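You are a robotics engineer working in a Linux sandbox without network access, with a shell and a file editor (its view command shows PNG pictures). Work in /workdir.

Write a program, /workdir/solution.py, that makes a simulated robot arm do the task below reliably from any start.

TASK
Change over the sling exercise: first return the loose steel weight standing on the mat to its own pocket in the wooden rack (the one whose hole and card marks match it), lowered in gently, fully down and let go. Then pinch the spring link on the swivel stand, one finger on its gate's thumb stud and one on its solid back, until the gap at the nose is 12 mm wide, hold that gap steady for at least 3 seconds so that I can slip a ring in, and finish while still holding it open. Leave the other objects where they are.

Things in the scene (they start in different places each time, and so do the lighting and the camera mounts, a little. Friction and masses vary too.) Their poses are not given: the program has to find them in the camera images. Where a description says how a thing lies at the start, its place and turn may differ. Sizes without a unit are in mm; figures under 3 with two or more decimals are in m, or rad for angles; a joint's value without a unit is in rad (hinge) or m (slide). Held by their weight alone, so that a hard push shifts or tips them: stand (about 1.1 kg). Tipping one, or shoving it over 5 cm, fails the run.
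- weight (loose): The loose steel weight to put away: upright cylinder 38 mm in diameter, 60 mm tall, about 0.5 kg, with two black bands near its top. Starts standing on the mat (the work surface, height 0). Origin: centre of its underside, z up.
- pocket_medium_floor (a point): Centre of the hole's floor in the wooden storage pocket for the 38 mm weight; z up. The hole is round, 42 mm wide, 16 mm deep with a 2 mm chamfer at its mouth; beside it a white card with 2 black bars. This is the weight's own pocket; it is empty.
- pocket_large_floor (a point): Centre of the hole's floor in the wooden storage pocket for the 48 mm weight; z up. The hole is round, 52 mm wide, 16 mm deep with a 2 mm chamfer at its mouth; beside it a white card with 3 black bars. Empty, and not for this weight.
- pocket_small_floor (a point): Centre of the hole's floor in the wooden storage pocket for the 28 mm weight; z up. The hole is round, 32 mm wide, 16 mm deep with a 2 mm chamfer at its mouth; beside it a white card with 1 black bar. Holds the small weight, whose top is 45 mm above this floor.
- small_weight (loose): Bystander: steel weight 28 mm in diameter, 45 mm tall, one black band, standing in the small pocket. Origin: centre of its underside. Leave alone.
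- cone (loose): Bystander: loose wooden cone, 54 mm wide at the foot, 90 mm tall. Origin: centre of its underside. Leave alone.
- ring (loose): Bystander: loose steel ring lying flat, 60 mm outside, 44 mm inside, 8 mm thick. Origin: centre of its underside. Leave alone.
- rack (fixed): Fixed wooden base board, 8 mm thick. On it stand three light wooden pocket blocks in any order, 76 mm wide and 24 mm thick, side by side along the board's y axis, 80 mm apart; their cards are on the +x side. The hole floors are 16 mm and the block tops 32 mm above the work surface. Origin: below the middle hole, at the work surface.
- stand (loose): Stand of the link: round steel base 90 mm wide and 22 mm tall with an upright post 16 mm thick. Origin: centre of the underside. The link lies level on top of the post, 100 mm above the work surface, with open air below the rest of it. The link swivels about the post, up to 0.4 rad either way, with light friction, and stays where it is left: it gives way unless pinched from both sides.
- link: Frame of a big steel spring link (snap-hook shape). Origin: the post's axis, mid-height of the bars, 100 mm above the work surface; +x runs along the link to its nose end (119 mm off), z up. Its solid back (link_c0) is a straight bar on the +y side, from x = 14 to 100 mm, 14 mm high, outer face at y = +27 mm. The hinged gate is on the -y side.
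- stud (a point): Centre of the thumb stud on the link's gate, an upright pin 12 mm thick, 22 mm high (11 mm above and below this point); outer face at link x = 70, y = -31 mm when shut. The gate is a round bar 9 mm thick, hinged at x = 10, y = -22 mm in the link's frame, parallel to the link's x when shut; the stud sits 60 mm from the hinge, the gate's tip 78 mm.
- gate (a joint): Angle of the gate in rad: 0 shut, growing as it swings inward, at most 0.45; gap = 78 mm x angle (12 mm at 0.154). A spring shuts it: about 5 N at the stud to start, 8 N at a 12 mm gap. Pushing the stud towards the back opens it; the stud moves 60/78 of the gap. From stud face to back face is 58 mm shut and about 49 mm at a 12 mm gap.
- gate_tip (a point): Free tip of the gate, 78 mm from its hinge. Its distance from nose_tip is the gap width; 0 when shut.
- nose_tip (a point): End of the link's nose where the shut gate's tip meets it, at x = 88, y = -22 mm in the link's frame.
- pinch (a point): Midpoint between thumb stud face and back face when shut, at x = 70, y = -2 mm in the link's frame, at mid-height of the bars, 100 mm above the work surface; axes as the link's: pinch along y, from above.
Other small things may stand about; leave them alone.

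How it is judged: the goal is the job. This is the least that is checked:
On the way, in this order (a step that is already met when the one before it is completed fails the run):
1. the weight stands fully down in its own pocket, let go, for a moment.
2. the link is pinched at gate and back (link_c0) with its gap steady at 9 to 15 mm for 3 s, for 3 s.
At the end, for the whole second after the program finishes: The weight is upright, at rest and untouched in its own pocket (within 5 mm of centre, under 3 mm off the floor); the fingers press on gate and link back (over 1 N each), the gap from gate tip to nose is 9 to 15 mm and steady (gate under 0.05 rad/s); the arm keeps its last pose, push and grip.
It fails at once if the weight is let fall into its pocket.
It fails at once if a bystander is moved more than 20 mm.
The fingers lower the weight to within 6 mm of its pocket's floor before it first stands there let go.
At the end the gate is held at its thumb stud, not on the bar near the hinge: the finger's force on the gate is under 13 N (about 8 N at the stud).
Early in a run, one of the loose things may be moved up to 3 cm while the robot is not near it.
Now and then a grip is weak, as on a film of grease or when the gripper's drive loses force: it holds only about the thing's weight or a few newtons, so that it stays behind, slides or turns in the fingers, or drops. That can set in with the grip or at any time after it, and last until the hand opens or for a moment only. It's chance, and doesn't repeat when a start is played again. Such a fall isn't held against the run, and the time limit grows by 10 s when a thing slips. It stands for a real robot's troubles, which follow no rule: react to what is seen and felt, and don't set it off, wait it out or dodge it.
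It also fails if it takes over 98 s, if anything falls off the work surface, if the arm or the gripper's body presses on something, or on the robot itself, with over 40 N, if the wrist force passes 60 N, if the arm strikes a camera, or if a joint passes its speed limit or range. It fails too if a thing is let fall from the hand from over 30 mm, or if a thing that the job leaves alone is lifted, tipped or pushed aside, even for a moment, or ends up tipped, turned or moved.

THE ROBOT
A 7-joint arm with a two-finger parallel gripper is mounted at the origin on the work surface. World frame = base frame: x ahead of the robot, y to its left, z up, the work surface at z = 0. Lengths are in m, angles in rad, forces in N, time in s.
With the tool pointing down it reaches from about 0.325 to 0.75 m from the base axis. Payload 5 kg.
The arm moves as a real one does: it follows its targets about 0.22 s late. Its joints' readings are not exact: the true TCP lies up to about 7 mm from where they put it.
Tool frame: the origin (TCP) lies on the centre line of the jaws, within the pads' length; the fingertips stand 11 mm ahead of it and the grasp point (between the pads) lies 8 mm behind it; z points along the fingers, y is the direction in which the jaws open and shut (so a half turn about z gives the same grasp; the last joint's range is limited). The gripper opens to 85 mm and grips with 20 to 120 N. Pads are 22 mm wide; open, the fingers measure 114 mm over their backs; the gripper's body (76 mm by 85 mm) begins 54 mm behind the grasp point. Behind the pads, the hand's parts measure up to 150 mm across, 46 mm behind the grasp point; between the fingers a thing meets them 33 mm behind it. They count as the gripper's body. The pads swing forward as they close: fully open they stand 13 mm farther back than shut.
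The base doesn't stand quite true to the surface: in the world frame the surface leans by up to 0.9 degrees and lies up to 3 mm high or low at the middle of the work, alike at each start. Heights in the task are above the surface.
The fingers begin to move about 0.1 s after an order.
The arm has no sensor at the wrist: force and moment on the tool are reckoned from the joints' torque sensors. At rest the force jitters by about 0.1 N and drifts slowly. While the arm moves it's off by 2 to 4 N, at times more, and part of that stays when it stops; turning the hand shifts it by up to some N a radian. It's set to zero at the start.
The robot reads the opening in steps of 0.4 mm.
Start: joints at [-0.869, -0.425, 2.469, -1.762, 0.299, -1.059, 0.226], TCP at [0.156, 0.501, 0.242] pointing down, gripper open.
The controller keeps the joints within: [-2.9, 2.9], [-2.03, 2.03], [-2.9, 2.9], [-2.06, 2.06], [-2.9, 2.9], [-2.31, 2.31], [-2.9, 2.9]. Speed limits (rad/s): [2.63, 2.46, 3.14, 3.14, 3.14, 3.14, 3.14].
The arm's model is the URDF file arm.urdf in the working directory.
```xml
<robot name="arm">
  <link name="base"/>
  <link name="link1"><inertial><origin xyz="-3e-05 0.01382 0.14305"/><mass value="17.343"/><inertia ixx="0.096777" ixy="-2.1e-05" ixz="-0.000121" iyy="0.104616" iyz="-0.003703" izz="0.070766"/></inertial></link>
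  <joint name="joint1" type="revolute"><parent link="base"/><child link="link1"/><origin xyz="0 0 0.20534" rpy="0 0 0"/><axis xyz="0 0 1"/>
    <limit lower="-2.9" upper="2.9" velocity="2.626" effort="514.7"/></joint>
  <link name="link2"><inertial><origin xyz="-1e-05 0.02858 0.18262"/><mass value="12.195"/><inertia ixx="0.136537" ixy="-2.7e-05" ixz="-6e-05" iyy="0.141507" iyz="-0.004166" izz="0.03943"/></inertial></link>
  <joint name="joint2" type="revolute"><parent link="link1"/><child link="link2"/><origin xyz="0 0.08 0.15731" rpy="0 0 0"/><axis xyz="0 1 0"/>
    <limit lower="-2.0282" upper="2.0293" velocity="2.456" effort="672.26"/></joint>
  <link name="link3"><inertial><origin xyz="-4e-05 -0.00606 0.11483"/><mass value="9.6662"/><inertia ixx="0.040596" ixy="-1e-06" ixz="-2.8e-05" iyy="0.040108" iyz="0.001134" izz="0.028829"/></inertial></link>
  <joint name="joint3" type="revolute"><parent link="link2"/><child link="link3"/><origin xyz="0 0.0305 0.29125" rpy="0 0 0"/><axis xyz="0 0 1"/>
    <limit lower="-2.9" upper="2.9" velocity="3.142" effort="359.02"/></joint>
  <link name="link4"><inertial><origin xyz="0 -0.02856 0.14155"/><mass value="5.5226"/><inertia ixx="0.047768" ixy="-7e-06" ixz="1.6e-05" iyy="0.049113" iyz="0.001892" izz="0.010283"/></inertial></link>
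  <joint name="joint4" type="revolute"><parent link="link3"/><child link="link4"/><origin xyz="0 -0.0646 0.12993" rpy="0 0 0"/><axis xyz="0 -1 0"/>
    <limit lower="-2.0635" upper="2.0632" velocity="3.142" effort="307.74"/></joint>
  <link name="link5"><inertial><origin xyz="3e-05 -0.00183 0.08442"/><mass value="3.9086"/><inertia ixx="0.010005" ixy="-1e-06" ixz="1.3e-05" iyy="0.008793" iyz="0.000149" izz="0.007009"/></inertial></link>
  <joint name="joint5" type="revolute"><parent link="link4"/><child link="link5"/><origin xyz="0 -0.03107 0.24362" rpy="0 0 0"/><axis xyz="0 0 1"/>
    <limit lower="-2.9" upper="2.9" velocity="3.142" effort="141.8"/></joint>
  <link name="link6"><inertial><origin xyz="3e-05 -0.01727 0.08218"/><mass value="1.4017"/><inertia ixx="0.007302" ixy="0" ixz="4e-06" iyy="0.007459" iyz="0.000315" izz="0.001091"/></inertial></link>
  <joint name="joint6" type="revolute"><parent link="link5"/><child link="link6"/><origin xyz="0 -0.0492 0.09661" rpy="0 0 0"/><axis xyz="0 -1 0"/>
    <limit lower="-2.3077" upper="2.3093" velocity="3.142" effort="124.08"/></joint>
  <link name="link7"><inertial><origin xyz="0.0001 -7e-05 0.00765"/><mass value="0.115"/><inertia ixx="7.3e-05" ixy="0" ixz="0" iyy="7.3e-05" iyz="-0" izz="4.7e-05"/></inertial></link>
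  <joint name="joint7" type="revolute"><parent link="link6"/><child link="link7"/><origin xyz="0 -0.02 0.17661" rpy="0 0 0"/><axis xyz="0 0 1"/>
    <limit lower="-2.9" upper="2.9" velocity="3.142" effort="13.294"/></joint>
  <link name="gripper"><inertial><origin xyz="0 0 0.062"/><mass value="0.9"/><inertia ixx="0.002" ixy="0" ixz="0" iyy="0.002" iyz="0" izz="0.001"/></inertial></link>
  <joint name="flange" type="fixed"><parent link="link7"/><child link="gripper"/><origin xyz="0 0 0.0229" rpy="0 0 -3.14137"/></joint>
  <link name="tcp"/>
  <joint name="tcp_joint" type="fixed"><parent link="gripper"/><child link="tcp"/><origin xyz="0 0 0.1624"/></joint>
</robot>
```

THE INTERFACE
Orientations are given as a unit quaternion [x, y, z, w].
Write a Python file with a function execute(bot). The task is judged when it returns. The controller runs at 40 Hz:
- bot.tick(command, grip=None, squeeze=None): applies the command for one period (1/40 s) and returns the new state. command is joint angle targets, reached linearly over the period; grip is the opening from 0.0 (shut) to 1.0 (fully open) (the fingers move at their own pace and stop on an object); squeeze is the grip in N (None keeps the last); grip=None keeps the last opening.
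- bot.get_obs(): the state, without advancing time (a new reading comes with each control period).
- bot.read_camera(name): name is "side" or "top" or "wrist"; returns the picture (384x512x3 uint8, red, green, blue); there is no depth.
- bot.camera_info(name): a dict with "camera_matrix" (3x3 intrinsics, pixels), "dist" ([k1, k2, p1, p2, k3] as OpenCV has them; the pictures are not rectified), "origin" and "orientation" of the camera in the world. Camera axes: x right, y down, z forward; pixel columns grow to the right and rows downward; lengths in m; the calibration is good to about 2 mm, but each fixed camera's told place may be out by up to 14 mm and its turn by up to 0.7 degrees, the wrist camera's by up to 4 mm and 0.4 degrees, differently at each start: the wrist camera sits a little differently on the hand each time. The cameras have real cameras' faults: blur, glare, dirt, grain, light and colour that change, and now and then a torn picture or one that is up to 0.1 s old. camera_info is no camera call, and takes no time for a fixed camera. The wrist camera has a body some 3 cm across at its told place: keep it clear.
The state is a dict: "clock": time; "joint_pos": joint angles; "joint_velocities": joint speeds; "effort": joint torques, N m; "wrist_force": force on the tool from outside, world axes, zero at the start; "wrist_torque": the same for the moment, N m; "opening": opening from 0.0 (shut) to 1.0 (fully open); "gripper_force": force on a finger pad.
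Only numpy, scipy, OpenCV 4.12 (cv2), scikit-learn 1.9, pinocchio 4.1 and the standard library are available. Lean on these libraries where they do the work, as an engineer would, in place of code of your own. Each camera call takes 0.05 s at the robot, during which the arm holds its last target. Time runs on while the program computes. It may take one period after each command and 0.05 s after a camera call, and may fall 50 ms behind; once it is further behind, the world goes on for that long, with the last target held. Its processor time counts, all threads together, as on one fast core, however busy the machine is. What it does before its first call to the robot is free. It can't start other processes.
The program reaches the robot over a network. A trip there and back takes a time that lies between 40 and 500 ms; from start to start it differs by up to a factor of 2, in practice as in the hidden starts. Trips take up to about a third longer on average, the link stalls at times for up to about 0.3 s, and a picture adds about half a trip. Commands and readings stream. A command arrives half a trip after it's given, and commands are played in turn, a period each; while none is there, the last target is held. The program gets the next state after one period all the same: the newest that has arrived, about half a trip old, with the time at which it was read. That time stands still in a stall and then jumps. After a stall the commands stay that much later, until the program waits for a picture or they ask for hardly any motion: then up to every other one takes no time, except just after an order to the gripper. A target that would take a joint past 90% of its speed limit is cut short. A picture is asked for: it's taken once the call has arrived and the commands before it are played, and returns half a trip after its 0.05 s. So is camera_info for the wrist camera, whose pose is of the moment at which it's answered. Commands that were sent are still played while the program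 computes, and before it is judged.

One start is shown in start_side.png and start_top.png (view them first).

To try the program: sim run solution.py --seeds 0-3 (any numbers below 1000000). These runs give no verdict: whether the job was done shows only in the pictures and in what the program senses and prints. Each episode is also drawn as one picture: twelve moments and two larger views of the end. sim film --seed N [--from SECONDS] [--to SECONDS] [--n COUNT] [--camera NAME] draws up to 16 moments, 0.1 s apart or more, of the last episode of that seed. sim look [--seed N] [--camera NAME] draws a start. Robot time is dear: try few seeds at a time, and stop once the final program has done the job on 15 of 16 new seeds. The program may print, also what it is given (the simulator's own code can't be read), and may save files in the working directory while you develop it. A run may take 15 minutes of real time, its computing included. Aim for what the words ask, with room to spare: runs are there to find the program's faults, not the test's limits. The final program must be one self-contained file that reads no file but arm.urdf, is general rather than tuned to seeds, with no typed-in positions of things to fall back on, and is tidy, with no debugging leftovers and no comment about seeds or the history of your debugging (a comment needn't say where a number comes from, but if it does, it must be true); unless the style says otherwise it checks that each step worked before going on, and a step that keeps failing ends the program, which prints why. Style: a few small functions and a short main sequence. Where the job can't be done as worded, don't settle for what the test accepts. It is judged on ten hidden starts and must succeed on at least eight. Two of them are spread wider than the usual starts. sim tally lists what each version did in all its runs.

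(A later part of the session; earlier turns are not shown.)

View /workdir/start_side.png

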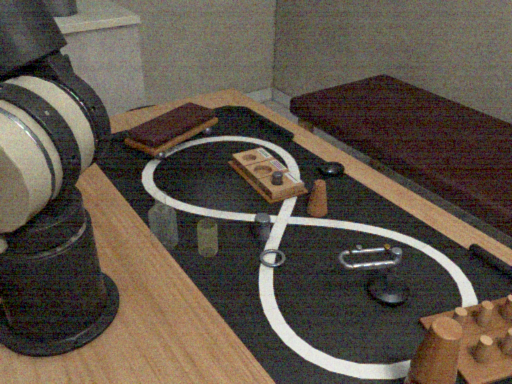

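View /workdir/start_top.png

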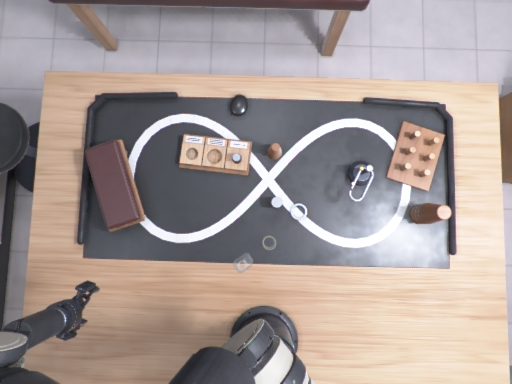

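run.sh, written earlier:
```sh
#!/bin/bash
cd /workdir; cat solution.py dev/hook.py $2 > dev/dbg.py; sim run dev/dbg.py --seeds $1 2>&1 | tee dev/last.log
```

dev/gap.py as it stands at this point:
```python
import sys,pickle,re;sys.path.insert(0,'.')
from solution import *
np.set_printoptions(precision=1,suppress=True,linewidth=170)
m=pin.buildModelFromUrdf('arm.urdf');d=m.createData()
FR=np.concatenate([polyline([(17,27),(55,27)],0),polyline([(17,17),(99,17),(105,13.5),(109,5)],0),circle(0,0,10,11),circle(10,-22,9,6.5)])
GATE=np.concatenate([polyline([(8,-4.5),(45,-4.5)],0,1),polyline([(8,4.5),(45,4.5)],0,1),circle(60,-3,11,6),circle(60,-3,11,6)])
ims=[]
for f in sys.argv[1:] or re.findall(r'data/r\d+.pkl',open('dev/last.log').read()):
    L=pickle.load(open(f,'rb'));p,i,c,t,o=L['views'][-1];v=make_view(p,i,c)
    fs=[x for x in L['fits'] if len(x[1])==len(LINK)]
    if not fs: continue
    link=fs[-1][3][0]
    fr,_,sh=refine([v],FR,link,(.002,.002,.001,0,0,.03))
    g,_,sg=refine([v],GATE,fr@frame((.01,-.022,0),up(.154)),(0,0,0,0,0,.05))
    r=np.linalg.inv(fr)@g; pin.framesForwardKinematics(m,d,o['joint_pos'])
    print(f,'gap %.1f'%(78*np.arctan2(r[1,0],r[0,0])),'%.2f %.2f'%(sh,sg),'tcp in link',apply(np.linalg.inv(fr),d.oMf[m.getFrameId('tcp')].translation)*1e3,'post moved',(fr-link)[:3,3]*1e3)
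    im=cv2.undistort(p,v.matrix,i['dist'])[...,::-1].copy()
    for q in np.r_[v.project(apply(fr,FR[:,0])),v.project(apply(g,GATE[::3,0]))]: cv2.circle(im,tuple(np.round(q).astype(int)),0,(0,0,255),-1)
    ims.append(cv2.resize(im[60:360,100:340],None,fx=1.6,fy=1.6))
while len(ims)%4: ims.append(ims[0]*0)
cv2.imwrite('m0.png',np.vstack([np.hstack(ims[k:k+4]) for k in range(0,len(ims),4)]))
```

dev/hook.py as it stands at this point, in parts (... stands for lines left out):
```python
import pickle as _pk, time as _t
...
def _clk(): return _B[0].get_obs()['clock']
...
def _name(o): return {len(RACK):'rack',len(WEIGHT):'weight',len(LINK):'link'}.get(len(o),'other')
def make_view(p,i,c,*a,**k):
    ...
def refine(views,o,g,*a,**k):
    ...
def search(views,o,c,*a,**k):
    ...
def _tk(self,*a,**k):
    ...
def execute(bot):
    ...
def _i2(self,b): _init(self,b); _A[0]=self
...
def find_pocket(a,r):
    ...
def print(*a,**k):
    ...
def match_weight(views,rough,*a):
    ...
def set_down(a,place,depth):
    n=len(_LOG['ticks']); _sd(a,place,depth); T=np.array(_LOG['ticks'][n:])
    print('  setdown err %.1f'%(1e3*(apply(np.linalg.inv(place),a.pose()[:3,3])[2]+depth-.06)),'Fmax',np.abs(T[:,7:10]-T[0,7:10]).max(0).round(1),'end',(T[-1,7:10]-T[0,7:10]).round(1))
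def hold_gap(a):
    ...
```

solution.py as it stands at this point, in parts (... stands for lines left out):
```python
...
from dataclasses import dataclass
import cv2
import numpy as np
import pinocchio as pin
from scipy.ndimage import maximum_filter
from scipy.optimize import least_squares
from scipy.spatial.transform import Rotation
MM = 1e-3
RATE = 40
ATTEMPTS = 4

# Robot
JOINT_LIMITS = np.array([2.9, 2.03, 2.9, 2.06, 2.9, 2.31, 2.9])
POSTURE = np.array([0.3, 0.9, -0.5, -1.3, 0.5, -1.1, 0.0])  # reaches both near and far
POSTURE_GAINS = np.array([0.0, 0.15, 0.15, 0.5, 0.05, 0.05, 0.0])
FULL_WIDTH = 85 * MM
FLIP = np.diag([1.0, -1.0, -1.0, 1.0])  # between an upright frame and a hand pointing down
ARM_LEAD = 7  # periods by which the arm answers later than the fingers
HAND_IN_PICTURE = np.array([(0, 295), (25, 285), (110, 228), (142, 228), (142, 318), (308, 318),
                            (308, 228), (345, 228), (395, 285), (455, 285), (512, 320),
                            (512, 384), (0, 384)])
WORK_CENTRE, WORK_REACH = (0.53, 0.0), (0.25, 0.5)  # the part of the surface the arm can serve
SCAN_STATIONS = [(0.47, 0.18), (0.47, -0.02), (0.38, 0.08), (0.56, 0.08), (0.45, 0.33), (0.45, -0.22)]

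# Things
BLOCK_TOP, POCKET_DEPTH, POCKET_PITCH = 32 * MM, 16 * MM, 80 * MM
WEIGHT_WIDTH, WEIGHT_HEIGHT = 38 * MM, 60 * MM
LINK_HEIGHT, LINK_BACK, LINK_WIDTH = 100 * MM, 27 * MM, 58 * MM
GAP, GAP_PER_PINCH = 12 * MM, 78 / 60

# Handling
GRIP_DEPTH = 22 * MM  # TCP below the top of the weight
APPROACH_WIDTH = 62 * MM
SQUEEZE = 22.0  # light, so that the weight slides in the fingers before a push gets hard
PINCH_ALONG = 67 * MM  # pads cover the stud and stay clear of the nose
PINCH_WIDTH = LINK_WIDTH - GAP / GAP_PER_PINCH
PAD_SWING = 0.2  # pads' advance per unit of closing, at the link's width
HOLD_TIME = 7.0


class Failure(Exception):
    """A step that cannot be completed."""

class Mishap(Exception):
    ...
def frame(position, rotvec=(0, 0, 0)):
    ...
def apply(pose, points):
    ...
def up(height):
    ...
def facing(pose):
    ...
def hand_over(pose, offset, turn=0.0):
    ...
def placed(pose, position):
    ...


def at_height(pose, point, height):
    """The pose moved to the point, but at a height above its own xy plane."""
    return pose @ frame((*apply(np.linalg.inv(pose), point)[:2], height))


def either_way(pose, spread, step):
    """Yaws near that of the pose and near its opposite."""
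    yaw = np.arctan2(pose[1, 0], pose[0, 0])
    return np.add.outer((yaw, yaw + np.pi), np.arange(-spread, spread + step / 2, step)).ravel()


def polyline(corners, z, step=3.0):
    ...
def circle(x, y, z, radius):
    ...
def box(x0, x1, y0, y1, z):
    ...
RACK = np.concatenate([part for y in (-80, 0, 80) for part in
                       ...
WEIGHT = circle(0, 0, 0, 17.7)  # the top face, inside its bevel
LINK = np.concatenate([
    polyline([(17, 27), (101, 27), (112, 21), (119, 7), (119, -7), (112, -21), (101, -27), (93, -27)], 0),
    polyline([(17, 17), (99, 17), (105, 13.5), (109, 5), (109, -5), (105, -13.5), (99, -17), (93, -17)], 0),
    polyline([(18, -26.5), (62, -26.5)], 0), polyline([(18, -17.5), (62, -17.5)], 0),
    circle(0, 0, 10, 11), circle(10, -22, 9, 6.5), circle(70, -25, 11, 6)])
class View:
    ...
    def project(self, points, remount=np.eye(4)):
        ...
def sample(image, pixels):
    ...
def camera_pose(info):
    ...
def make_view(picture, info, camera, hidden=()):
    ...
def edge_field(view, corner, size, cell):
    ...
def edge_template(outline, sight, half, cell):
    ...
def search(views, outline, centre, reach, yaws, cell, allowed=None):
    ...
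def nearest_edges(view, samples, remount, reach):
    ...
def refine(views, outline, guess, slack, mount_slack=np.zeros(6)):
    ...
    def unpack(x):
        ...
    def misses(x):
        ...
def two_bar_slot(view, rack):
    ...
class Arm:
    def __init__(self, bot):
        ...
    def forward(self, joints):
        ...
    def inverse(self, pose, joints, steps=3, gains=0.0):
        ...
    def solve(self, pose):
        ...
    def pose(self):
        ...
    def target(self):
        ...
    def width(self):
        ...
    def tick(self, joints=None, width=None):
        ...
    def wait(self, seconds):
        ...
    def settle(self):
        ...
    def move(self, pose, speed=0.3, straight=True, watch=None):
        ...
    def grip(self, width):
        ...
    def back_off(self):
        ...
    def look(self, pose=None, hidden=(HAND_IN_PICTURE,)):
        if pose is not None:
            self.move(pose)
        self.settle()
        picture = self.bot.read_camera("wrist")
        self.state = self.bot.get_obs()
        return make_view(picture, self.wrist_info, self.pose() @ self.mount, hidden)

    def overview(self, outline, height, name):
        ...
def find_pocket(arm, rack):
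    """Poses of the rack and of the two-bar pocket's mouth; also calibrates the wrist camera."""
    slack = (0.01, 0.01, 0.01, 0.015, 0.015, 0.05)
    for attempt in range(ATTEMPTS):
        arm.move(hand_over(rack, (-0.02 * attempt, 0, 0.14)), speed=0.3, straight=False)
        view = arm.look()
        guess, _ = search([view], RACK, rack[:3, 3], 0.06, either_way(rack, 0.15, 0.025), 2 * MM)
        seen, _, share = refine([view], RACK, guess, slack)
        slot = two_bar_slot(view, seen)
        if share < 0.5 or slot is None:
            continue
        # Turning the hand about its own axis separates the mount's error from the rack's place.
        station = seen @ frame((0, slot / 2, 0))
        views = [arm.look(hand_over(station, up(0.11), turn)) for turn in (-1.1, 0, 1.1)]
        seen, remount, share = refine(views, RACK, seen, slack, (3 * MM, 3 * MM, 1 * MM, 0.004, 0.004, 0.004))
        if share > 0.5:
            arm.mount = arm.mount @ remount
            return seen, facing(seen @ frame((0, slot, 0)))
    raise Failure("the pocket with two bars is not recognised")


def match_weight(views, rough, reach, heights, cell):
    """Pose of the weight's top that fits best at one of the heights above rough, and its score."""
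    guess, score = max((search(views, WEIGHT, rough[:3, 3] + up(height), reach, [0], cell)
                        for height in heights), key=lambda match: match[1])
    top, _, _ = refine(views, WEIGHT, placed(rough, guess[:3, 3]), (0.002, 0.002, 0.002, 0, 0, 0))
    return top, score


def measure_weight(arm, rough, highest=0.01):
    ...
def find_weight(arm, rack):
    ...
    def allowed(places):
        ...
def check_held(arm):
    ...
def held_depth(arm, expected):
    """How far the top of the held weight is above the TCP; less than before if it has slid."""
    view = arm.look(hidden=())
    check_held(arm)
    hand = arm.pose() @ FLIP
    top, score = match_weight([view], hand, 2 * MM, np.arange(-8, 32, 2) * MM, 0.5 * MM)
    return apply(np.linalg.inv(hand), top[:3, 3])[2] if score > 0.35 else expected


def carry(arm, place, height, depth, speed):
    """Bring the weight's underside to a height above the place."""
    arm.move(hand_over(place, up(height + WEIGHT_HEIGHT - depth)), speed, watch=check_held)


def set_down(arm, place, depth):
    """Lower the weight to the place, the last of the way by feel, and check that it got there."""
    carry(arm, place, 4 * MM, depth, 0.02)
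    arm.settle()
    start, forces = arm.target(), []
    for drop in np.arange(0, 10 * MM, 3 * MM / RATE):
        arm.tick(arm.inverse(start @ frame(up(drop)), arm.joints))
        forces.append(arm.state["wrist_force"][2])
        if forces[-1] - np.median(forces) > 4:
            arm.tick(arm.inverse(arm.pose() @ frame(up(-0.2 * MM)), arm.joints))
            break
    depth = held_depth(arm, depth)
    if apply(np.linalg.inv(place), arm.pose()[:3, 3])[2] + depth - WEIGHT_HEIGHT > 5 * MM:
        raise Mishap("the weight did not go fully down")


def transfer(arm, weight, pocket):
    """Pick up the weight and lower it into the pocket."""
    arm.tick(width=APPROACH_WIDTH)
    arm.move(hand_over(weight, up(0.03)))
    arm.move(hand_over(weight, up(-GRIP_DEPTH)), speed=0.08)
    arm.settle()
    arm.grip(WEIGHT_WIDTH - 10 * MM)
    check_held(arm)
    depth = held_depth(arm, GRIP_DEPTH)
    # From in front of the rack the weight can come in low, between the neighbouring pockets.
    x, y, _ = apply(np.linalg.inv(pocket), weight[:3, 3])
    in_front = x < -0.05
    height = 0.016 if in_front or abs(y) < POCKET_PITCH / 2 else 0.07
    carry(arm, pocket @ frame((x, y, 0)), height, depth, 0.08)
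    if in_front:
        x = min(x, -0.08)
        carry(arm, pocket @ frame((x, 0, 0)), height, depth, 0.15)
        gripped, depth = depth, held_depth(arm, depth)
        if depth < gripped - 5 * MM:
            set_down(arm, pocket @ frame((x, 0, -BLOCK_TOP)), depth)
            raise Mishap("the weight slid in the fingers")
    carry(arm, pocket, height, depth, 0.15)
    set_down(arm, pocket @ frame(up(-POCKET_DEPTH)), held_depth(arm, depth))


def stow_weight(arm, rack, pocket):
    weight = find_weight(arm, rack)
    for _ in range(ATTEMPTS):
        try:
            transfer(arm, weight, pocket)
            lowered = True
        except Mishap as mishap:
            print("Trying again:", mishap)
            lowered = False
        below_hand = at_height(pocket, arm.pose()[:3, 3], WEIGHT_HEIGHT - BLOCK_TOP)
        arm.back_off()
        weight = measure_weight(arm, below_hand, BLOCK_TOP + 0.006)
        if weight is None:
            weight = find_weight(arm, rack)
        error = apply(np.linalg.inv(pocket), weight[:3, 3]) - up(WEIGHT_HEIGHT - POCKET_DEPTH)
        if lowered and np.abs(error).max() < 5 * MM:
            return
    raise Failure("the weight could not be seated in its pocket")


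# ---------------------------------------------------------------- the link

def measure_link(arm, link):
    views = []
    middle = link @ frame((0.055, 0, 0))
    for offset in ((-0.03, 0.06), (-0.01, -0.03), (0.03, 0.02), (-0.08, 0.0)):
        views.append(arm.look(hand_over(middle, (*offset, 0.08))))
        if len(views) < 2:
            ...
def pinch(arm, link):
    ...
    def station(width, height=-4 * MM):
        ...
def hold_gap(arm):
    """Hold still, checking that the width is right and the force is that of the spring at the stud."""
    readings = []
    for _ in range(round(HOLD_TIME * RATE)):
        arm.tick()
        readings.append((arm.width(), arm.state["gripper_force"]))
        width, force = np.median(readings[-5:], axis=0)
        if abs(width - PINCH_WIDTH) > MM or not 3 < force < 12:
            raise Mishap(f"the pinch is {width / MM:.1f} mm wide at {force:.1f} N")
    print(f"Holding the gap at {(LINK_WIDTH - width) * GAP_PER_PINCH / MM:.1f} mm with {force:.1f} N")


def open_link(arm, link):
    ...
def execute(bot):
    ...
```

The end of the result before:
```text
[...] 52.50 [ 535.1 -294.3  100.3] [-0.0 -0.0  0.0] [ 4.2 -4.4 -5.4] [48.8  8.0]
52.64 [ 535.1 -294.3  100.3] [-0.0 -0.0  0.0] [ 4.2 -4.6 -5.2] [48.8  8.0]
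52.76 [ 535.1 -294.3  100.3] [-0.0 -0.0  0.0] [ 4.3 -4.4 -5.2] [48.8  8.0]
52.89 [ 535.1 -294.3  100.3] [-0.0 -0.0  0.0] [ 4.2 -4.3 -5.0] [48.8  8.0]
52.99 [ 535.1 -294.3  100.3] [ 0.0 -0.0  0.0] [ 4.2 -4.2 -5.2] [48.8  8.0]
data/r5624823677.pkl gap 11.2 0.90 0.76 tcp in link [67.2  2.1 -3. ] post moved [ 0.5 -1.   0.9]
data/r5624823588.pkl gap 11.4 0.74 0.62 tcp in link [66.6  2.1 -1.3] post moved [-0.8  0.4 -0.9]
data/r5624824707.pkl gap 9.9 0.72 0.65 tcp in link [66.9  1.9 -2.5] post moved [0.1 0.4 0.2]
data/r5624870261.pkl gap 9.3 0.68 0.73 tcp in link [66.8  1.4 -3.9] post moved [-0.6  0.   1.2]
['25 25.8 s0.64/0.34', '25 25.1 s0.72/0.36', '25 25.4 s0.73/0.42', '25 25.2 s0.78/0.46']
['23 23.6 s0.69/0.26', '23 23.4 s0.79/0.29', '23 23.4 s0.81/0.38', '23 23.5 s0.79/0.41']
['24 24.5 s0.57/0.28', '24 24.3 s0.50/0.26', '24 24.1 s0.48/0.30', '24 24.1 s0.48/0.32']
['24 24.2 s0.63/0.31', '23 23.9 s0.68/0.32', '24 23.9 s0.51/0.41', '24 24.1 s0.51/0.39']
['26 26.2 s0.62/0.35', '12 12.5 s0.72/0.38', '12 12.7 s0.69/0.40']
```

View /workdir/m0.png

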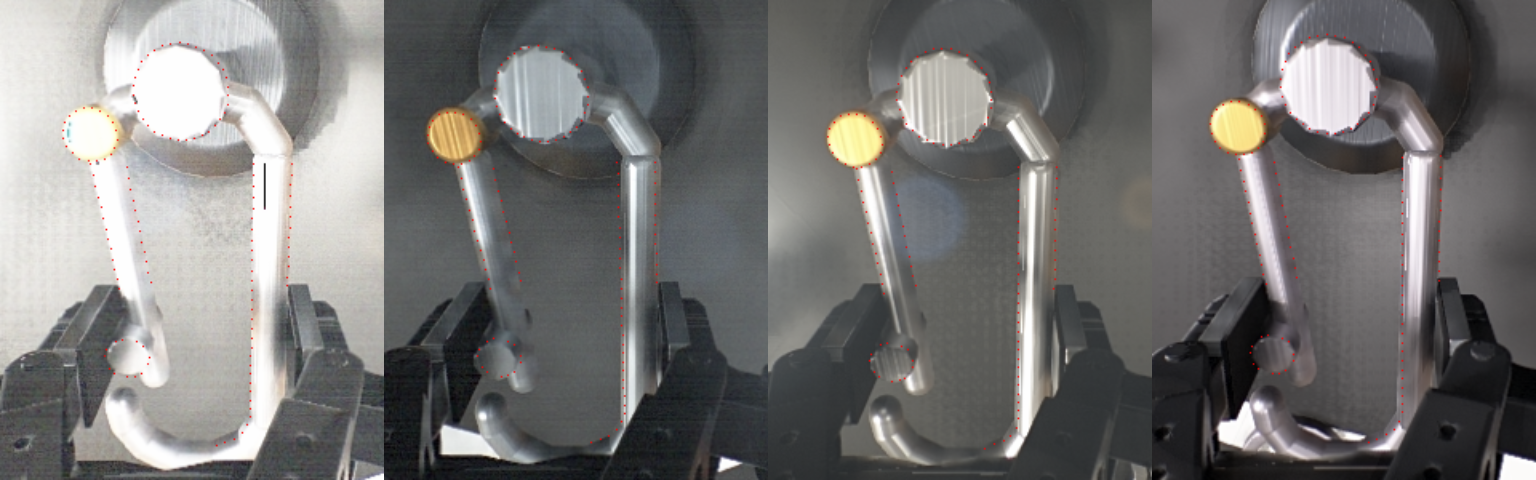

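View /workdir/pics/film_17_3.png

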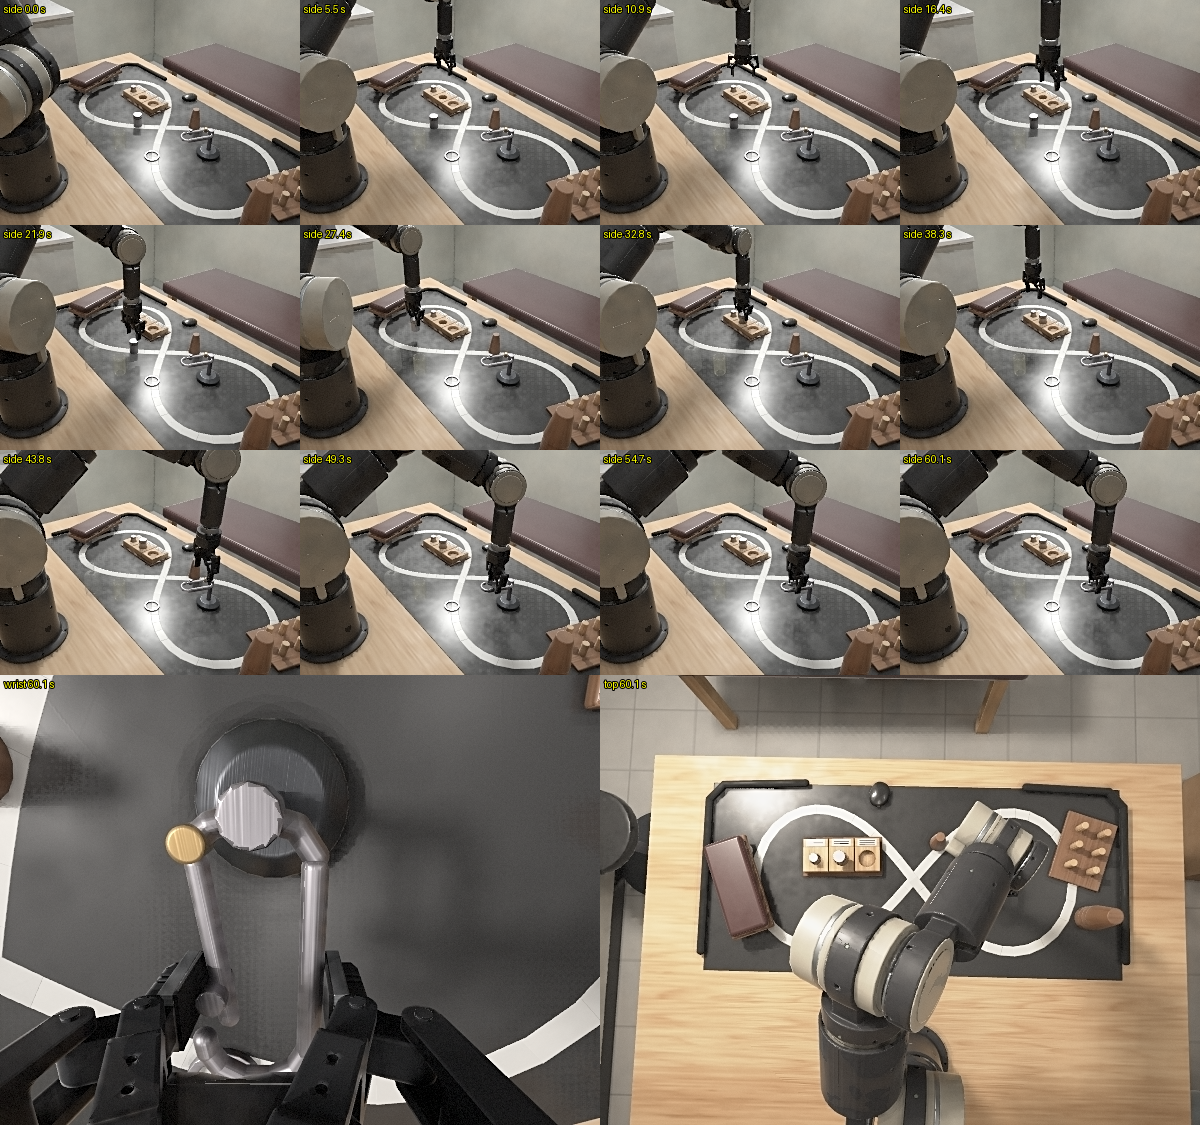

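```bash
cd /workdir; python3 - <<'E'
s=open('solution.py').read()
s=s.replace('''    top, _, _ = refine(views, WEIGHT, placed(rough, guess[:3, 3]), (0.002, 0.002, 0.002, 0, 0, 0))
''','''    sideways = min(reach, 2 * MM)
    top, _, _ = refine(views, WEIGHT, placed(rough, guess[:3, 3]), (sideways, sideways, 2 * MM, 0, 0, 0))
''')
s=s.replace("match_weight([view], hand, 2 * MM, np.arange(-8, 32, 2) * MM, 0.5 * MM)","match_weight([view], hand, 0, np.arange(-8, 32) * MM, 0.7 * MM)")
s=s.replace("search(views, WEIGHT, rough[:3, 3] + up(height), reach","search(views, WEIGHT, apply(rough, up(height)), reach")
open('solution.py','w').write(s)
E
cat >> dev/hook.py <<'E'
_grip=Arm.grip
def _g2(self,w):
    _grip(self,w)
    if abs(w-.064)<1e-4: self.look(hidden=())
Arm.grip=_g2
E
cat > dev/gap.py <<'E'
import sys,pickle,re;sys.path.insert(0,'.')
from solution import *
np.set_printoptions(precision=1,suppress=True,linewidth=170)
S=4;X0,Y0=-20,-45
def ortho(v,T):
    X,Y=np.meshgrid(np.arange(150*S)/S+X0,np.arange(90*S)/S+Y0)
    return sample(v.image,v.project(apply(T,np.dstack([X,Y,0*X])*MM)))
def shift(a,b,x0,x1,y0,y1,sy,r=4):
    c=lambda im,m,dy=0:im[int((y0+dy-m-Y0)*S):int((y1+dy+m-Y0)*S),int((x0-m-X0)*S):int((x1+m-X0)*S)]
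    R=cv2.matchTemplate(c(b,r,sy),c(a,0),cv2.TM_CCOEFF_NORMED);_,s,_,p=cv2.minMaxLoc(R);return p[1]/S-r+sy,s
ims=[]
for f in sys.argv[1:] or re.findall(r'data/r\d+.pkl',open('dev/last.log').read()):
    L=pickle.load(open(f,'rb'));fs=[x for x in L['fits'] if len(x[1])==len(LINK)]
    if not fs: continue
    link=fs[-1][3][0];a,b=(ortho(make_view(*v[:3]),link) for v in L['views'][-2:])
    tip,s1=shift(a,b,80,88,-27,-17,11);nose,s2=shift(a,b,88,104,-26,-12,0)
    print(f,'gap %.1f'%((tip-nose)*78/74),'%.2f %.2f'%(s1,s2),'nose moved %.1f'%nose)
    ims.append(np.vstack([a[:,200:],b[:,200:]]).clip(0,255).astype(np.uint8)[...,::-1])
while len(ims)%4: ims.append(ims[0]*0)
cv2.imwrite('m0.png',np.vstack([np.hstack(ims[k:k+4]) for k in range(0,len(ims),4)]))
E
dev/run.sh 4-11 | grep -v 'search rack\|fit rack n1\|search link n1\|drawn'; python3 dev/gap.py
```

View /workdir/m0.png

```text
seed 4: ran (59.78 s, 1.5 s of it while the program computed)
  peaks (forces smoothed over 0.04 s; joint_speed as a share of its limit): {'wrist_N': 20.7, 'joint_speed': 0.6}
  printed:
    data/r5887090773.pkl
    11.4 fit rack n3 [0.5832 0.1723 0.031 ] [ 0.0101 -0.0167 -0.1577] share 0.91 cpu 0.09 [-0.0001  0.0016  0.0001  0.0015 -0.0006 -0.0002]
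    15.7 search weight n2 [0.418  0.1361 0.0567] 0.60 cpu 0.10
    19.9 weight n2 [-159.1 -140.3   27.8] score 0.71 cpu 0.09
    23.4 HAND [-0.  -0.  23.5] score 0.73 cpu 0.07
    26.4 HAND [ 0.   0.  23.6] score 0.63 cpu 0.07
    28.9 HAND [ 0.   0.  23.5] score 0.63 cpu 0.07
    33.0 HAND [ 0.   0.  23.5] score 0.66 cpu 0.06
      setdown err -0.3 Fmax [ 2.3  4.7 10.8] end [-2.3  2.1 10.8]
    38.8 weight n2 [-0.1  0.9 40.8] score 0.74 cpu 0.17
    44.3 search link n2 [ 0.5224 -0.3135  0.1   ] 0.59 cpu 0.19
    44.3 fit link n2 [ 0.5203 -0.3137  0.095 ] [ 0.    -0.     2.826] share 0.66 cpu 0.04 
      pinch F [-0.  -0.2 -0.1] [ 2.3  3.6 11.6]
    Holding the gap at 12.0 mm with 7.3 N
    end 58.4167
seed 5: ran (57.28 s, 1.5 s of it while the program computed)
  peaks (forces smoothed over 0.04 s; joint_speed as a share of its limit): {'wrist_N': 18.08, 'joint_speed': 0.58}
  printed:
    data/r5887094248.pkl
    11.5 fit rack n3 [0.6175 0.2303 0.0336] [ 0.0041 -0.02   -0.0822] share 0.97 cpu 0.09 [-0.0018  0.0041  0.0001  0.0008  0.0013  0.0006]
    15.8 search weight n2 [0.4313 0.1394 0.0593] 0.71 cpu 0.11
    19.9 weight n2 [-180.4  -25.    26.9] score 0.78 cpu 0.08
    23.5 HAND [-0.   0.  24.3] score 0.49 cpu 0.08
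    25.6 HAND [ 0.   0.  24.2] score 0.47 cpu 0.06
    27.9 HAND [-0.   0.  24.2] score 0.53 cpu 0.07
    32.0 HAND [-0.   0.  24.3] score 0.55 cpu 0.06
      setdown err -0.2 Fmax [ 1.7  1.2 12.6] end [-1.7 -0.1 12.6]
    37.7 weight n2 [ 0.2  0.5 41.7] score 0.78 cpu 0.16
    42.8 search link n2 [ 0.5882 -0.2988  0.1   ] 0.59 cpu 0.18
    42.8 fit link n2 [ 0.5873 -0.301   0.0977] [ 0.      0.     -3.0379] share 0.78 cpu 0.03 
      pinch F [-3.4 -1.2 -5. ] [0.4 4.3 4.7]
    Holding the gap at 12.0 mm with 8.4 N
    end 55.9
seed 6: ran (62.63 s, 1.49 s of it while the program computed)
  peaks (forces smoothed over 0.04 s; joint_speed as a share of its limit): {'wrist_N': 22.52, 'joint_speed': 0.56}
  printed:
    data/r5887090676.pkl
    12.2 fit rack n3 [0.6392 0.185  0.0375] [ 0.0078 -0.0189 -0.0433] share 0.90 cpu 0.10 [-0.0016  0.0011  0.      0.0022  0.001   0.0005]
    16.9 search weight n2 [ 0.4688 -0.0469  0.0621] 0.72 cpu 0.10
    21.2 weight n2 [-160.9 -319.8   28.1] score 0.83 cpu 0.09
    24.9 HAND [-0.   0.  24.6] score 0.84 cpu 0.08
    29.2 HAND [-0.   0.  24.3] score 0.62 cpu 0.07
    31.6 HAND [ 0.   0.  24.4] score 0.69 cpu 0.08
    35.9 HAND [ 0.   0.  24.5] score 0.71 cpu 0.06
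      setdown err -0.4 Fmax [ 3.9  1.9 10.4] end [ 0.8  1.2 10.4]
    42.0 weight n2 [ 0.6  1.  42.8] score 0.67 cpu 0.18
    47.8 search link n2 [ 0.5998 -0.3184  0.1   ] 0.53 cpu 0.21
    47.8 fit link n2 [ 0.5965 -0.3178  0.1022] [ 0.     -0.      2.7412] share 0.79 cpu 0.04 
      pinch F [-1.8 -1.1 -0.3] [ 1.3  3.6 13.1]
    Holding the gap at 12.0 mm with 7.4 N
    end 61.2167
seed 7: ran (63.33 s, 1.55 s of it while the program computed)
  peaks (forces smoothed over 0.04 s; joint_speed as a share of its limit): {'wrist_N': 20.49, 'joint_speed': 0.6}
  printed:
    data/r5887092431.pkl
    12.3 fit rack n3 [0.5603 0.2418 0.0347] [ 0.0085 -0.018  -0.0982] share 0.96 cpu 0.11 [ 0.0008  0.0013  0.      0.0042 -0.0009 -0.0004]
    17.0 search weight n2 [ 0.4959 -0.0004  0.0605] 0.82 cpu 0.11
    21.3 weight n2 [ -40.9 -247.6   28.2] score 0.73 cpu 0.09
    24.9 HAND [ 0.  -0.  24.1] score 0.71 cpu 0.07
    29.6 HAND [-0.   0.  23.5] score 0.83 cpu 0.08
    36.3 HAND [ 0.  0. 24.] score 0.83 cpu 0.08
      setdown err 0.0 Fmax [ 2.3  2.6 12.7] end [-2.3 -2.3 12.7]
    42.0 weight n2 [ 0.6  1.2 44.2] score 0.76 cpu 0.15
    47.6 search link n2 [ 0.5341 -0.2321  0.1   ] 0.61 cpu 0.20
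    47.6 fit link n2 [ 0.5315 -0.233   0.1008] [ 0.      0.     -3.1215] share 0.73 cpu 0.03 
      pinch F [-3.  -0.7 -0.1] [0.8 2.1 6.9]
    Holding the gap at 12.0 mm with 7.4 N
    end 61.9333
seed 8: ran (62.69 s, 1.49 s of it while the program computed)
  peaks (forces smoothed over 0.04 s; joint_speed as a share of its limit): {'wrist_N': 19.85, 'joint_speed': 0.59}
  printed:
    data/r5957368077.pkl
    12.3 fit rack n3 [0.597  0.2744 0.035 ] [ 0.0063 -0.0222  0.118 ] share 0.93 cpu 0.10 [ 0.0013  0.0001  0.      0.0009 -0.0025 -0.001 ]
    16.9 search weight n2 [0.5152 0.016  0.0591] 0.76 cpu 0.11
    21.2 weight n2 [-111.9 -325.9   29.4] score 0.70 cpu 0.07
    24.8 HAND [ 0.  -0.  23.6] score 0.73 cpu 0.06
    29.3 HAND [ 0.   0.  23.4] score 0.75 cpu 0.06
    31.4 HAND [ 0.   0.  23.5] score 0.68 cpu 0.06
    35.7 HAND [ 0.   0.  23.6] score 0.62 cpu 0.06
      setdown err -0.1 Fmax [ 2.2  1.9 13.2] end [-0.4 -0.7 13.2]
    41.8 weight n2 [-0.1  1.  42.7] score 0.79 cpu 0.14
    47.8 search link n2 [ 0.5382 -0.2573  0.1   ] 0.56 cpu 0.17
    47.8 fit link n2 [ 0.5378 -0.259   0.0993] [ 0.      0.     -3.0467] share 0.77 cpu 0.03 
      pinch F [-1.7 -0.9 -6.9] [2.1 2.8 3.8]
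    Holding the gap at 12.0 mm with 8.5 N
    end 61.2583
seed 9: ran (60.47 s, 1.37 s of it while the program computed)
  peaks (forces smoothed over 0.04 s; joint_speed as a share of its limit): {'wrist_N': 17.23, 'joint_speed': 0.51}
  printed:
    data/r5960011526.pkl
    12.4 fit rack n3 [0.6511 0.1663 0.0363] [ 0.0014 -0.023   0.1173] share 1.00 cpu 0.09 [-0.0018  0.0007  0.     -0.0032 -0.0015 -0.0002]
    17.2 search weight n2 [0.4791 0.1708 0.0608] 0.72 cpu 0.08
    21.7 weight n2 [-171.4   24.4   27.3] score 0.81 cpu 0.07
    25.3 HAND [-0.  -0.  24.8] score 0.62 cpu 0.06
    27.9 HAND [ 0.  -0.  24.6] score 0.62 cpu 0.07
    30.3 HAND [-0.   0.  24.4] score 0.67 cpu 0.06
    34.5 HAND [ 0.   0.  24.4] score 0.65 cpu 0.06
      setdown err 0.2 Fmax [2.1 1.5 9.8] end [-1.1 -1.3  9.8]
    40.6 weight n2 [ 0.4  0.5 41.4] score 0.78 cpu 0.15
    45.6 search link n2 [ 0.6205 -0.2839  0.1   ] 0.56 cpu 0.17
    45.6 fit link n2 [ 0.6203 -0.2844  0.1005] [ 0.      0.     -2.9414] share 0.73 cpu 0.03 
      pinch F [-2.6 -0.7 -6.7] [0.5 3.1 3.9]
    Holding the gap at 12.0 mm with 8.1 N
    end 59.0667
seed 10: ran (58.16 s, 1.54 s of it while the program computed)
  peaks (forces smoothed over 0.04 s; joint_speed as a share of its limit): {'wrist_N': 20.04, 'joint_speed': 0.56}
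  printed:
    data/r5961954360.pkl
    11.2 fit rack n3 [0.632  0.1665 0.032 ] [ 0.0087 -0.0181 -0.1325] share 0.91 cpu 0.09 [ 0.0019 -0.0012 -0.0001  0.0015  0.0022  0.0004]
    15.6 search weight n2 [0.4014 0.1901 0.057 ] 0.63 cpu 0.09
    19.5 weight n2 [-232.9  -85.3   27.3] score 0.72 cpu 0.07
    23.0 HAND [ 0.  -0.  24.1] score 0.70 cpu 0.06
    25.6 HAND [ 0.  0. 24.] score 0.82 cpu 0.06
    28.6 HAND [ 0.   0.  24.1] score 0.74 cpu 0.06
    32.7 HAND [-0.   0.  24.2] score 0.76 cpu 0.05
      setdown err -0.3 Fmax [ 2.3  2.2 11. ] end [-2.3 -1.4 11. ]
    38.4 weight n2 [ 0.3  0.8 41.7] score 0.81 cpu 0.14
    43.7 search link n2 [ 0.5405 -0.2747  0.1   ] 0.62 cpu 0.19
    43.7 fit link n2 [ 0.5402 -0.2761  0.0983] [ 0.     -0.      3.1404] share 0.76 cpu 0.03 
      pinch F [-2.9 -0.5 -6.9] [0.5 3.1 5.4]
    Holding the gap at 12.0 mm with 8.0 N
    end 56.8083
seed 11: ran (59.81 s, 1.46 s of it while the program computed)
  peaks (forces smoothed over 0.04 s; joint_speed as a share of its limit): {'wrist_N': 19.86, 'joint_speed': 0.59}
  printed:
    data/r5962258208.pkl
    11.8 fit rack n3 [0.6134 0.185  0.0324] [ 0.0068 -0.0178 -0.1822] share 0.92 cpu 0.10 [-0.0012 -0.0022 -0.0001  0.0013 -0.0035 -0.0009]
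    16.3 search weight n2 [0.4389 0.0583 0.0581] 0.90 cpu 0.08
    20.5 weight n2 [-149.4  -75.5   28.3] score 0.76 cpu 0.07
    24.1 HAND [ 0.   0.  23.4] score 0.78 cpu 0.06
    27.1 HAND [ 0.   0.  23.4] score 0.69 cpu 0.06
    29.4 HAND [ 0.   0.  23.3] score 0.72 cpu 0.06
    33.4 HAND [ 0.   0.  23.4] score 0.73 cpu 0.06
      setdown err 0.5 Fmax [ 3.   2.7 11.5] end [ 0.3  2.2 11.5]
    39.0 weight n2 [ 0.1  1.  43.2] score 0.75 cpu 0.14
    44.1 search link n2 [ 0.5678 -0.2754  0.1   ] 0.63 cpu 0.18
    44.1 fit link n2 [ 0.5658 -0.2743  0.0966] [ 0.     -0.      2.7441] share 0.73 cpu 0.03 
      pinch F [-1.9 -0.   0. ] [ 0.8  4.1 13.1]
    Holding the gap at 12.0 mm with 7.6 N
    end 58.4167
8 run
data/r5887090773.pkl gap 10.8 0.95 0.94 nose moved 0.0
data/r5887094248.pkl gap 11.1 0.89 0.90 nose moved 0.2
data/r5887090676.pkl gap 11.6 0.96 0.87 nose moved -1.8
data/r5887092431.pkl gap 10.8 0.77 0.96 nose moved 0.0
data/r5957368077.pkl gap 10.5 0.81 0.96 nose moved 0.5
data/r5960011526.pkl gap 11.6 0.94 0.91 nose moved 0.2
data/r5961954360.pkl gap 10.5 0.63 0.97 nose moved 1.0
data/r5962258208.pkl gap 10.3 0.82 0.77 nose moved -0.2
```

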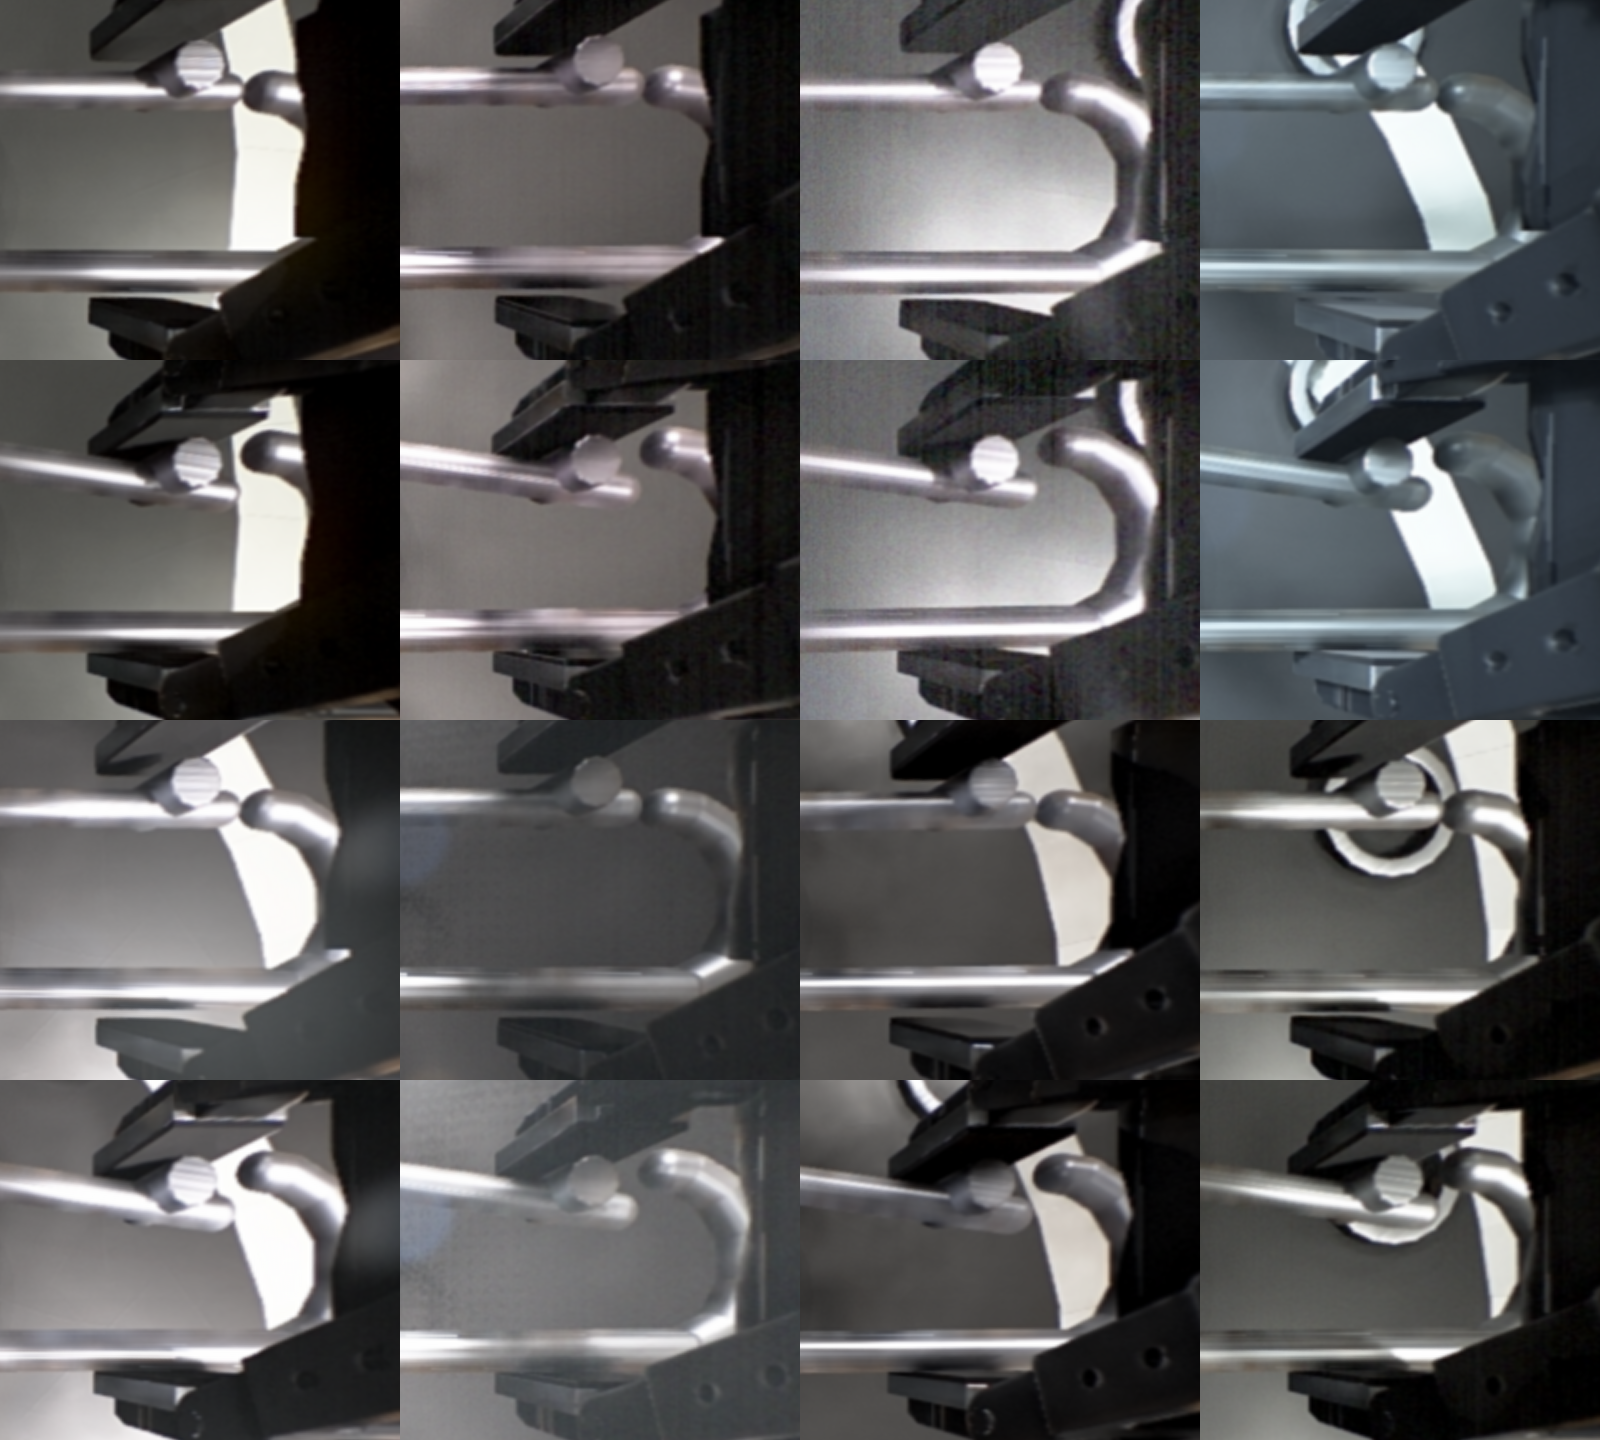

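```bash
cd /workdir; python3 - <<'E'
s=open('solution.py').read()
a=s.index('def set_down(');b=s.index('def stow_weight(')
s=s[:a]+'''def set_down(arm, place, depth):
    """Lower the weight until something pushes back; returns whether it then stands on the place."""
    def clearance():
        return apply(np.linalg.inv(place), arm.pose()[:3, 3])[2] + depth - WEIGHT_HEIGHT

    for speed in (15 * MM, 6 * MM):
        height, forces = clearance(), []
        while height > -6 * MM:
            height -= (speed if height > 3 * MM else 3 * MM) / RATE
            arm.tick(arm.inverse(hand_over(place, up(height + WEIGHT_HEIGHT - depth)), arm.joints))
            check_held(arm)
            forces.append(arm.state["wrist_force"][2])
            if forces[-1] - np.median(forces[-RATE:]) > 5:
                arm.tick(arm.inverse(frame(up(0.2 * MM)) @ arm.pose(), arm.joints))
                break
        depth = held_depth(arm, depth)
        if clearance() < 2.5 * MM:
            return True
    return False


def put_back(arm, front, depth, reason):
    """Stand the weight on the mat below front, so that it can be gripped afresh."""
    mat = front @ frame(up(-BLOCK_TOP))
    carry(arm, front, CARRY_LOW, depth, 0.1)
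    carry(arm, mat, 0.015, depth, 0.08)
    if not set_down(arm, mat, held_depth(arm, depth)):
        raise Failure(f"{reason}, and it could not be put back on the mat")
    raise Mishap(reason)


def pick_up(arm, weight):
    """Grip the weight near its top; returns the depth of the grip."""
    arm.tick(width=APPROACH_WIDTH)
    arm.move(hand_over(weight, up(0.03)))
    arm.move(hand_over(weight, up(-GRIP_DEPTH)), speed=0.08)
    arm.settle()
    arm.grip(WEIGHT_WIDTH - 10 * MM)
    return held_depth(arm, GRIP_DEPTH)


def transfer(arm, weight, rack, pocket):
    """Pick up the weight and lower it into the pocket, coming in from the front of the rack."""
    depth = pick_up(arm, weight)
    start = at_height(pocket, weight[:3, 3], 0)
    x, y, _ = apply(np.linalg.inv(rack), weight[:3, 3])
    front = pocket @ frame((min(x, -0.08), 0, 0))
    if np.linalg.norm(start[:3, 3] - pocket[:3, 3]) < 0.045:
        carry(arm, start, CARRY_LOW, depth, 0.05)
    else:
        height = CARRY_LOW if x < -0.075 and abs(y) < 0.15 else CARRY_HIGH
        carry(arm, start, height, depth, 0.08)
        carry(arm, front, height, depth, 0.15)
        gripped, depth = depth, held_depth(arm, depth)
        if depth < gripped - 5 * MM:
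            put_back(arm, front, depth, "the weight slid in the fingers")
    carry(arm, pocket, CARRY_LOW, depth, 0.15)
    if not set_down(arm, pocket @ frame(up(-POCKET_DEPTH)), held_depth(arm, depth)):
        depth = held_depth(arm, depth)
        carry(arm, pocket, CARRY_LOW, depth, 0.05)
        put_back(arm, front, depth, "the weight did not go into its pocket")


'''+s[b:]
s=s.replace("transfer(arm, weight, pocket)\n","transfer(arm, weight, rack, pocket)\n")
s=s.replace("return seen, facing(seen @","return facing(seen), facing(seen @")
s=s.replace("APPROACH_WIDTH = 62 * MM\n","APPROACH_WIDTH = 62 * MM\nCARRY_LOW, CARRY_HIGH = 16 * MM, 75 * MM  # above the blocks; the high way clears the bystanders\n")
s=s.replace("FULL_WIDTH = 85 * MM\n","FULL_WIDTH = 85 * MM\nPAD_GIVE = 0.75 * MM  # the opening reads this much less than the width of what the pads press on\nLOOK_RADII = (0.34, 0.71)  # distances from the base that the hand reaches at camera heights\n")
s=s.replace("PINCH_WIDTH = LINK_WIDTH - GAP / GAP_PER_PINCH\n","PINCH_WIDTH = LINK_WIDTH - GAP / GAP_PER_PINCH - PAD_GIVE\n")
s=s.replace("PAD_SWING = 0.2 ","PAD_SWING = 0.19 ")
s=s.replace('''print(f"Holding the gap at {(LINK_WIDTH - width) * GAP_PER_PINCH / MM:.1f} mm with {force:.1f} N")''','''gap = (LINK_WIDTH - PAD_GIVE - width) * GAP_PER_PINCH
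    print(f"Holding the link open, {gap / MM:.1f} mm by the fingers' reading, with {force:.1f} N")''')
s=s.replace('''            self.move(pose)
        self.settle()''','''            self.move(within_reach(pose))
        self.settle()''')
s=s.replace("arm.move(hand_over(rack, (-0.02 * attempt, 0, 0.14)), speed=0.3, straight=False)","arm.move(within_reach(hand_over(rack, (-0.02 * attempt, 0, 0.14))), straight=False)")
s=s.replace('''def either_way(''','''def within_reach(pose):
    radius = np.linalg.norm(pose[:2, 3])
    return placed(pose, np.r_[pose[:2, 3] * np.clip(radius, *LOOK_RADII) / radius, pose[2, 3]])


def either_way(''')
open('solution.py','w').write(s)
h=open('dev/hook.py').read()
h=h.replace("_sd(a,place,depth); T","r=_sd(a,place,depth); T").replace("(T[-1,7:10]-T[0,7:10]).round(1))","(T[-1,7:10]-T[0,7:10]).round(1),r); return r")
open('dev/hook.py','w').write(h)
E
cat > dev/reach.py <<'E'
import sys;sys.path.insert(0,'.')
from solution import *
np.set_printoptions(precision=2,suppress=True,linewidth=170)
class B:
    def __init__(s): s.q=np.array([-0.869,-0.425,2.469,-1.762,0.299,-1.059,0.226]); s.v=0; s.m=0
    def get_obs(s): return dict(joint_pos=s.q,opening=1)
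    def camera_info(s,n): return dict(origin=[0,0,0],orientation=[0,0,0,1])
    def tick(s,q,g,f): s.v=max(s.v,np.abs(q-s.q).max()*40); s.m=max(s.m,(np.abs(q)/JOINT_LIMITS).max()); s.q=q; return s.get_obs()
b=B();a=Arm(b)
T=lambda r,az,z,yaw=0:hand_over(frame((r*np.cos(az),r*np.sin(az),0),(0.007,-.019,0))@frame(up(0),up(yaw)),up(z))
for az in (-.7,0,.55):
  for z in (.035,.06,.1,.14,.18,.24):
    ok=[]
    for r in np.arange(.28,.82,.01):
        try: a.solve(T(r,az,z)); ok.append(r)
        except Failure: pass
    print(az,z,round(min(ok),2),round(max(ok),2),len(ok)==round((max(ok)-min(ok))*100)+1)
rng=np.random.default_rng(0);a.move(T(.7,.4,.17),straight=False);print(b.v,b.m)
W=[]
for k in range(300):
    b.v=b.m=0;p=(rng.uniform(.35,.75),rng.uniform(-.75,.6),rng.uniform(.04,.18),rng.uniform(-1,1))
    try:a.move(T(*p));W.append((b.v,b.m))
    except Failure as e:print(e,p)
print(np.max(W,0))
E
python3 dev/reach.py
```

```text
-0.7 0.035 0.3 0.79 True
-0.7 0.06 0.29 0.79 True
-0.7 0.1 0.28 0.78 True
-0.7 0.14 0.28 0.78 True
-0.7 0.18 0.28 0.77 True
-0.7 0.24 0.28 0.76 True
0 0.035 0.3 0.79 True
0 0.06 0.3 0.79 True
0 0.1 0.29 0.79 True
0 0.14 0.28 0.78 True
0 0.18 0.28 0.77 True
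0 0.24 0.28 0.76 True
0.55 0.035 0.3 0.79 True
0.55 0.06 0.3 0.79 True
0.55 0.1 0.29 0.79 True
0.55 0.14 0.28 0.78 True
0.55 0.18 0.28 0.77 True
0.55 0.24 0.28 0.76 True
1.744106955243625 0.8551820788741105
[2.   0.91]
```

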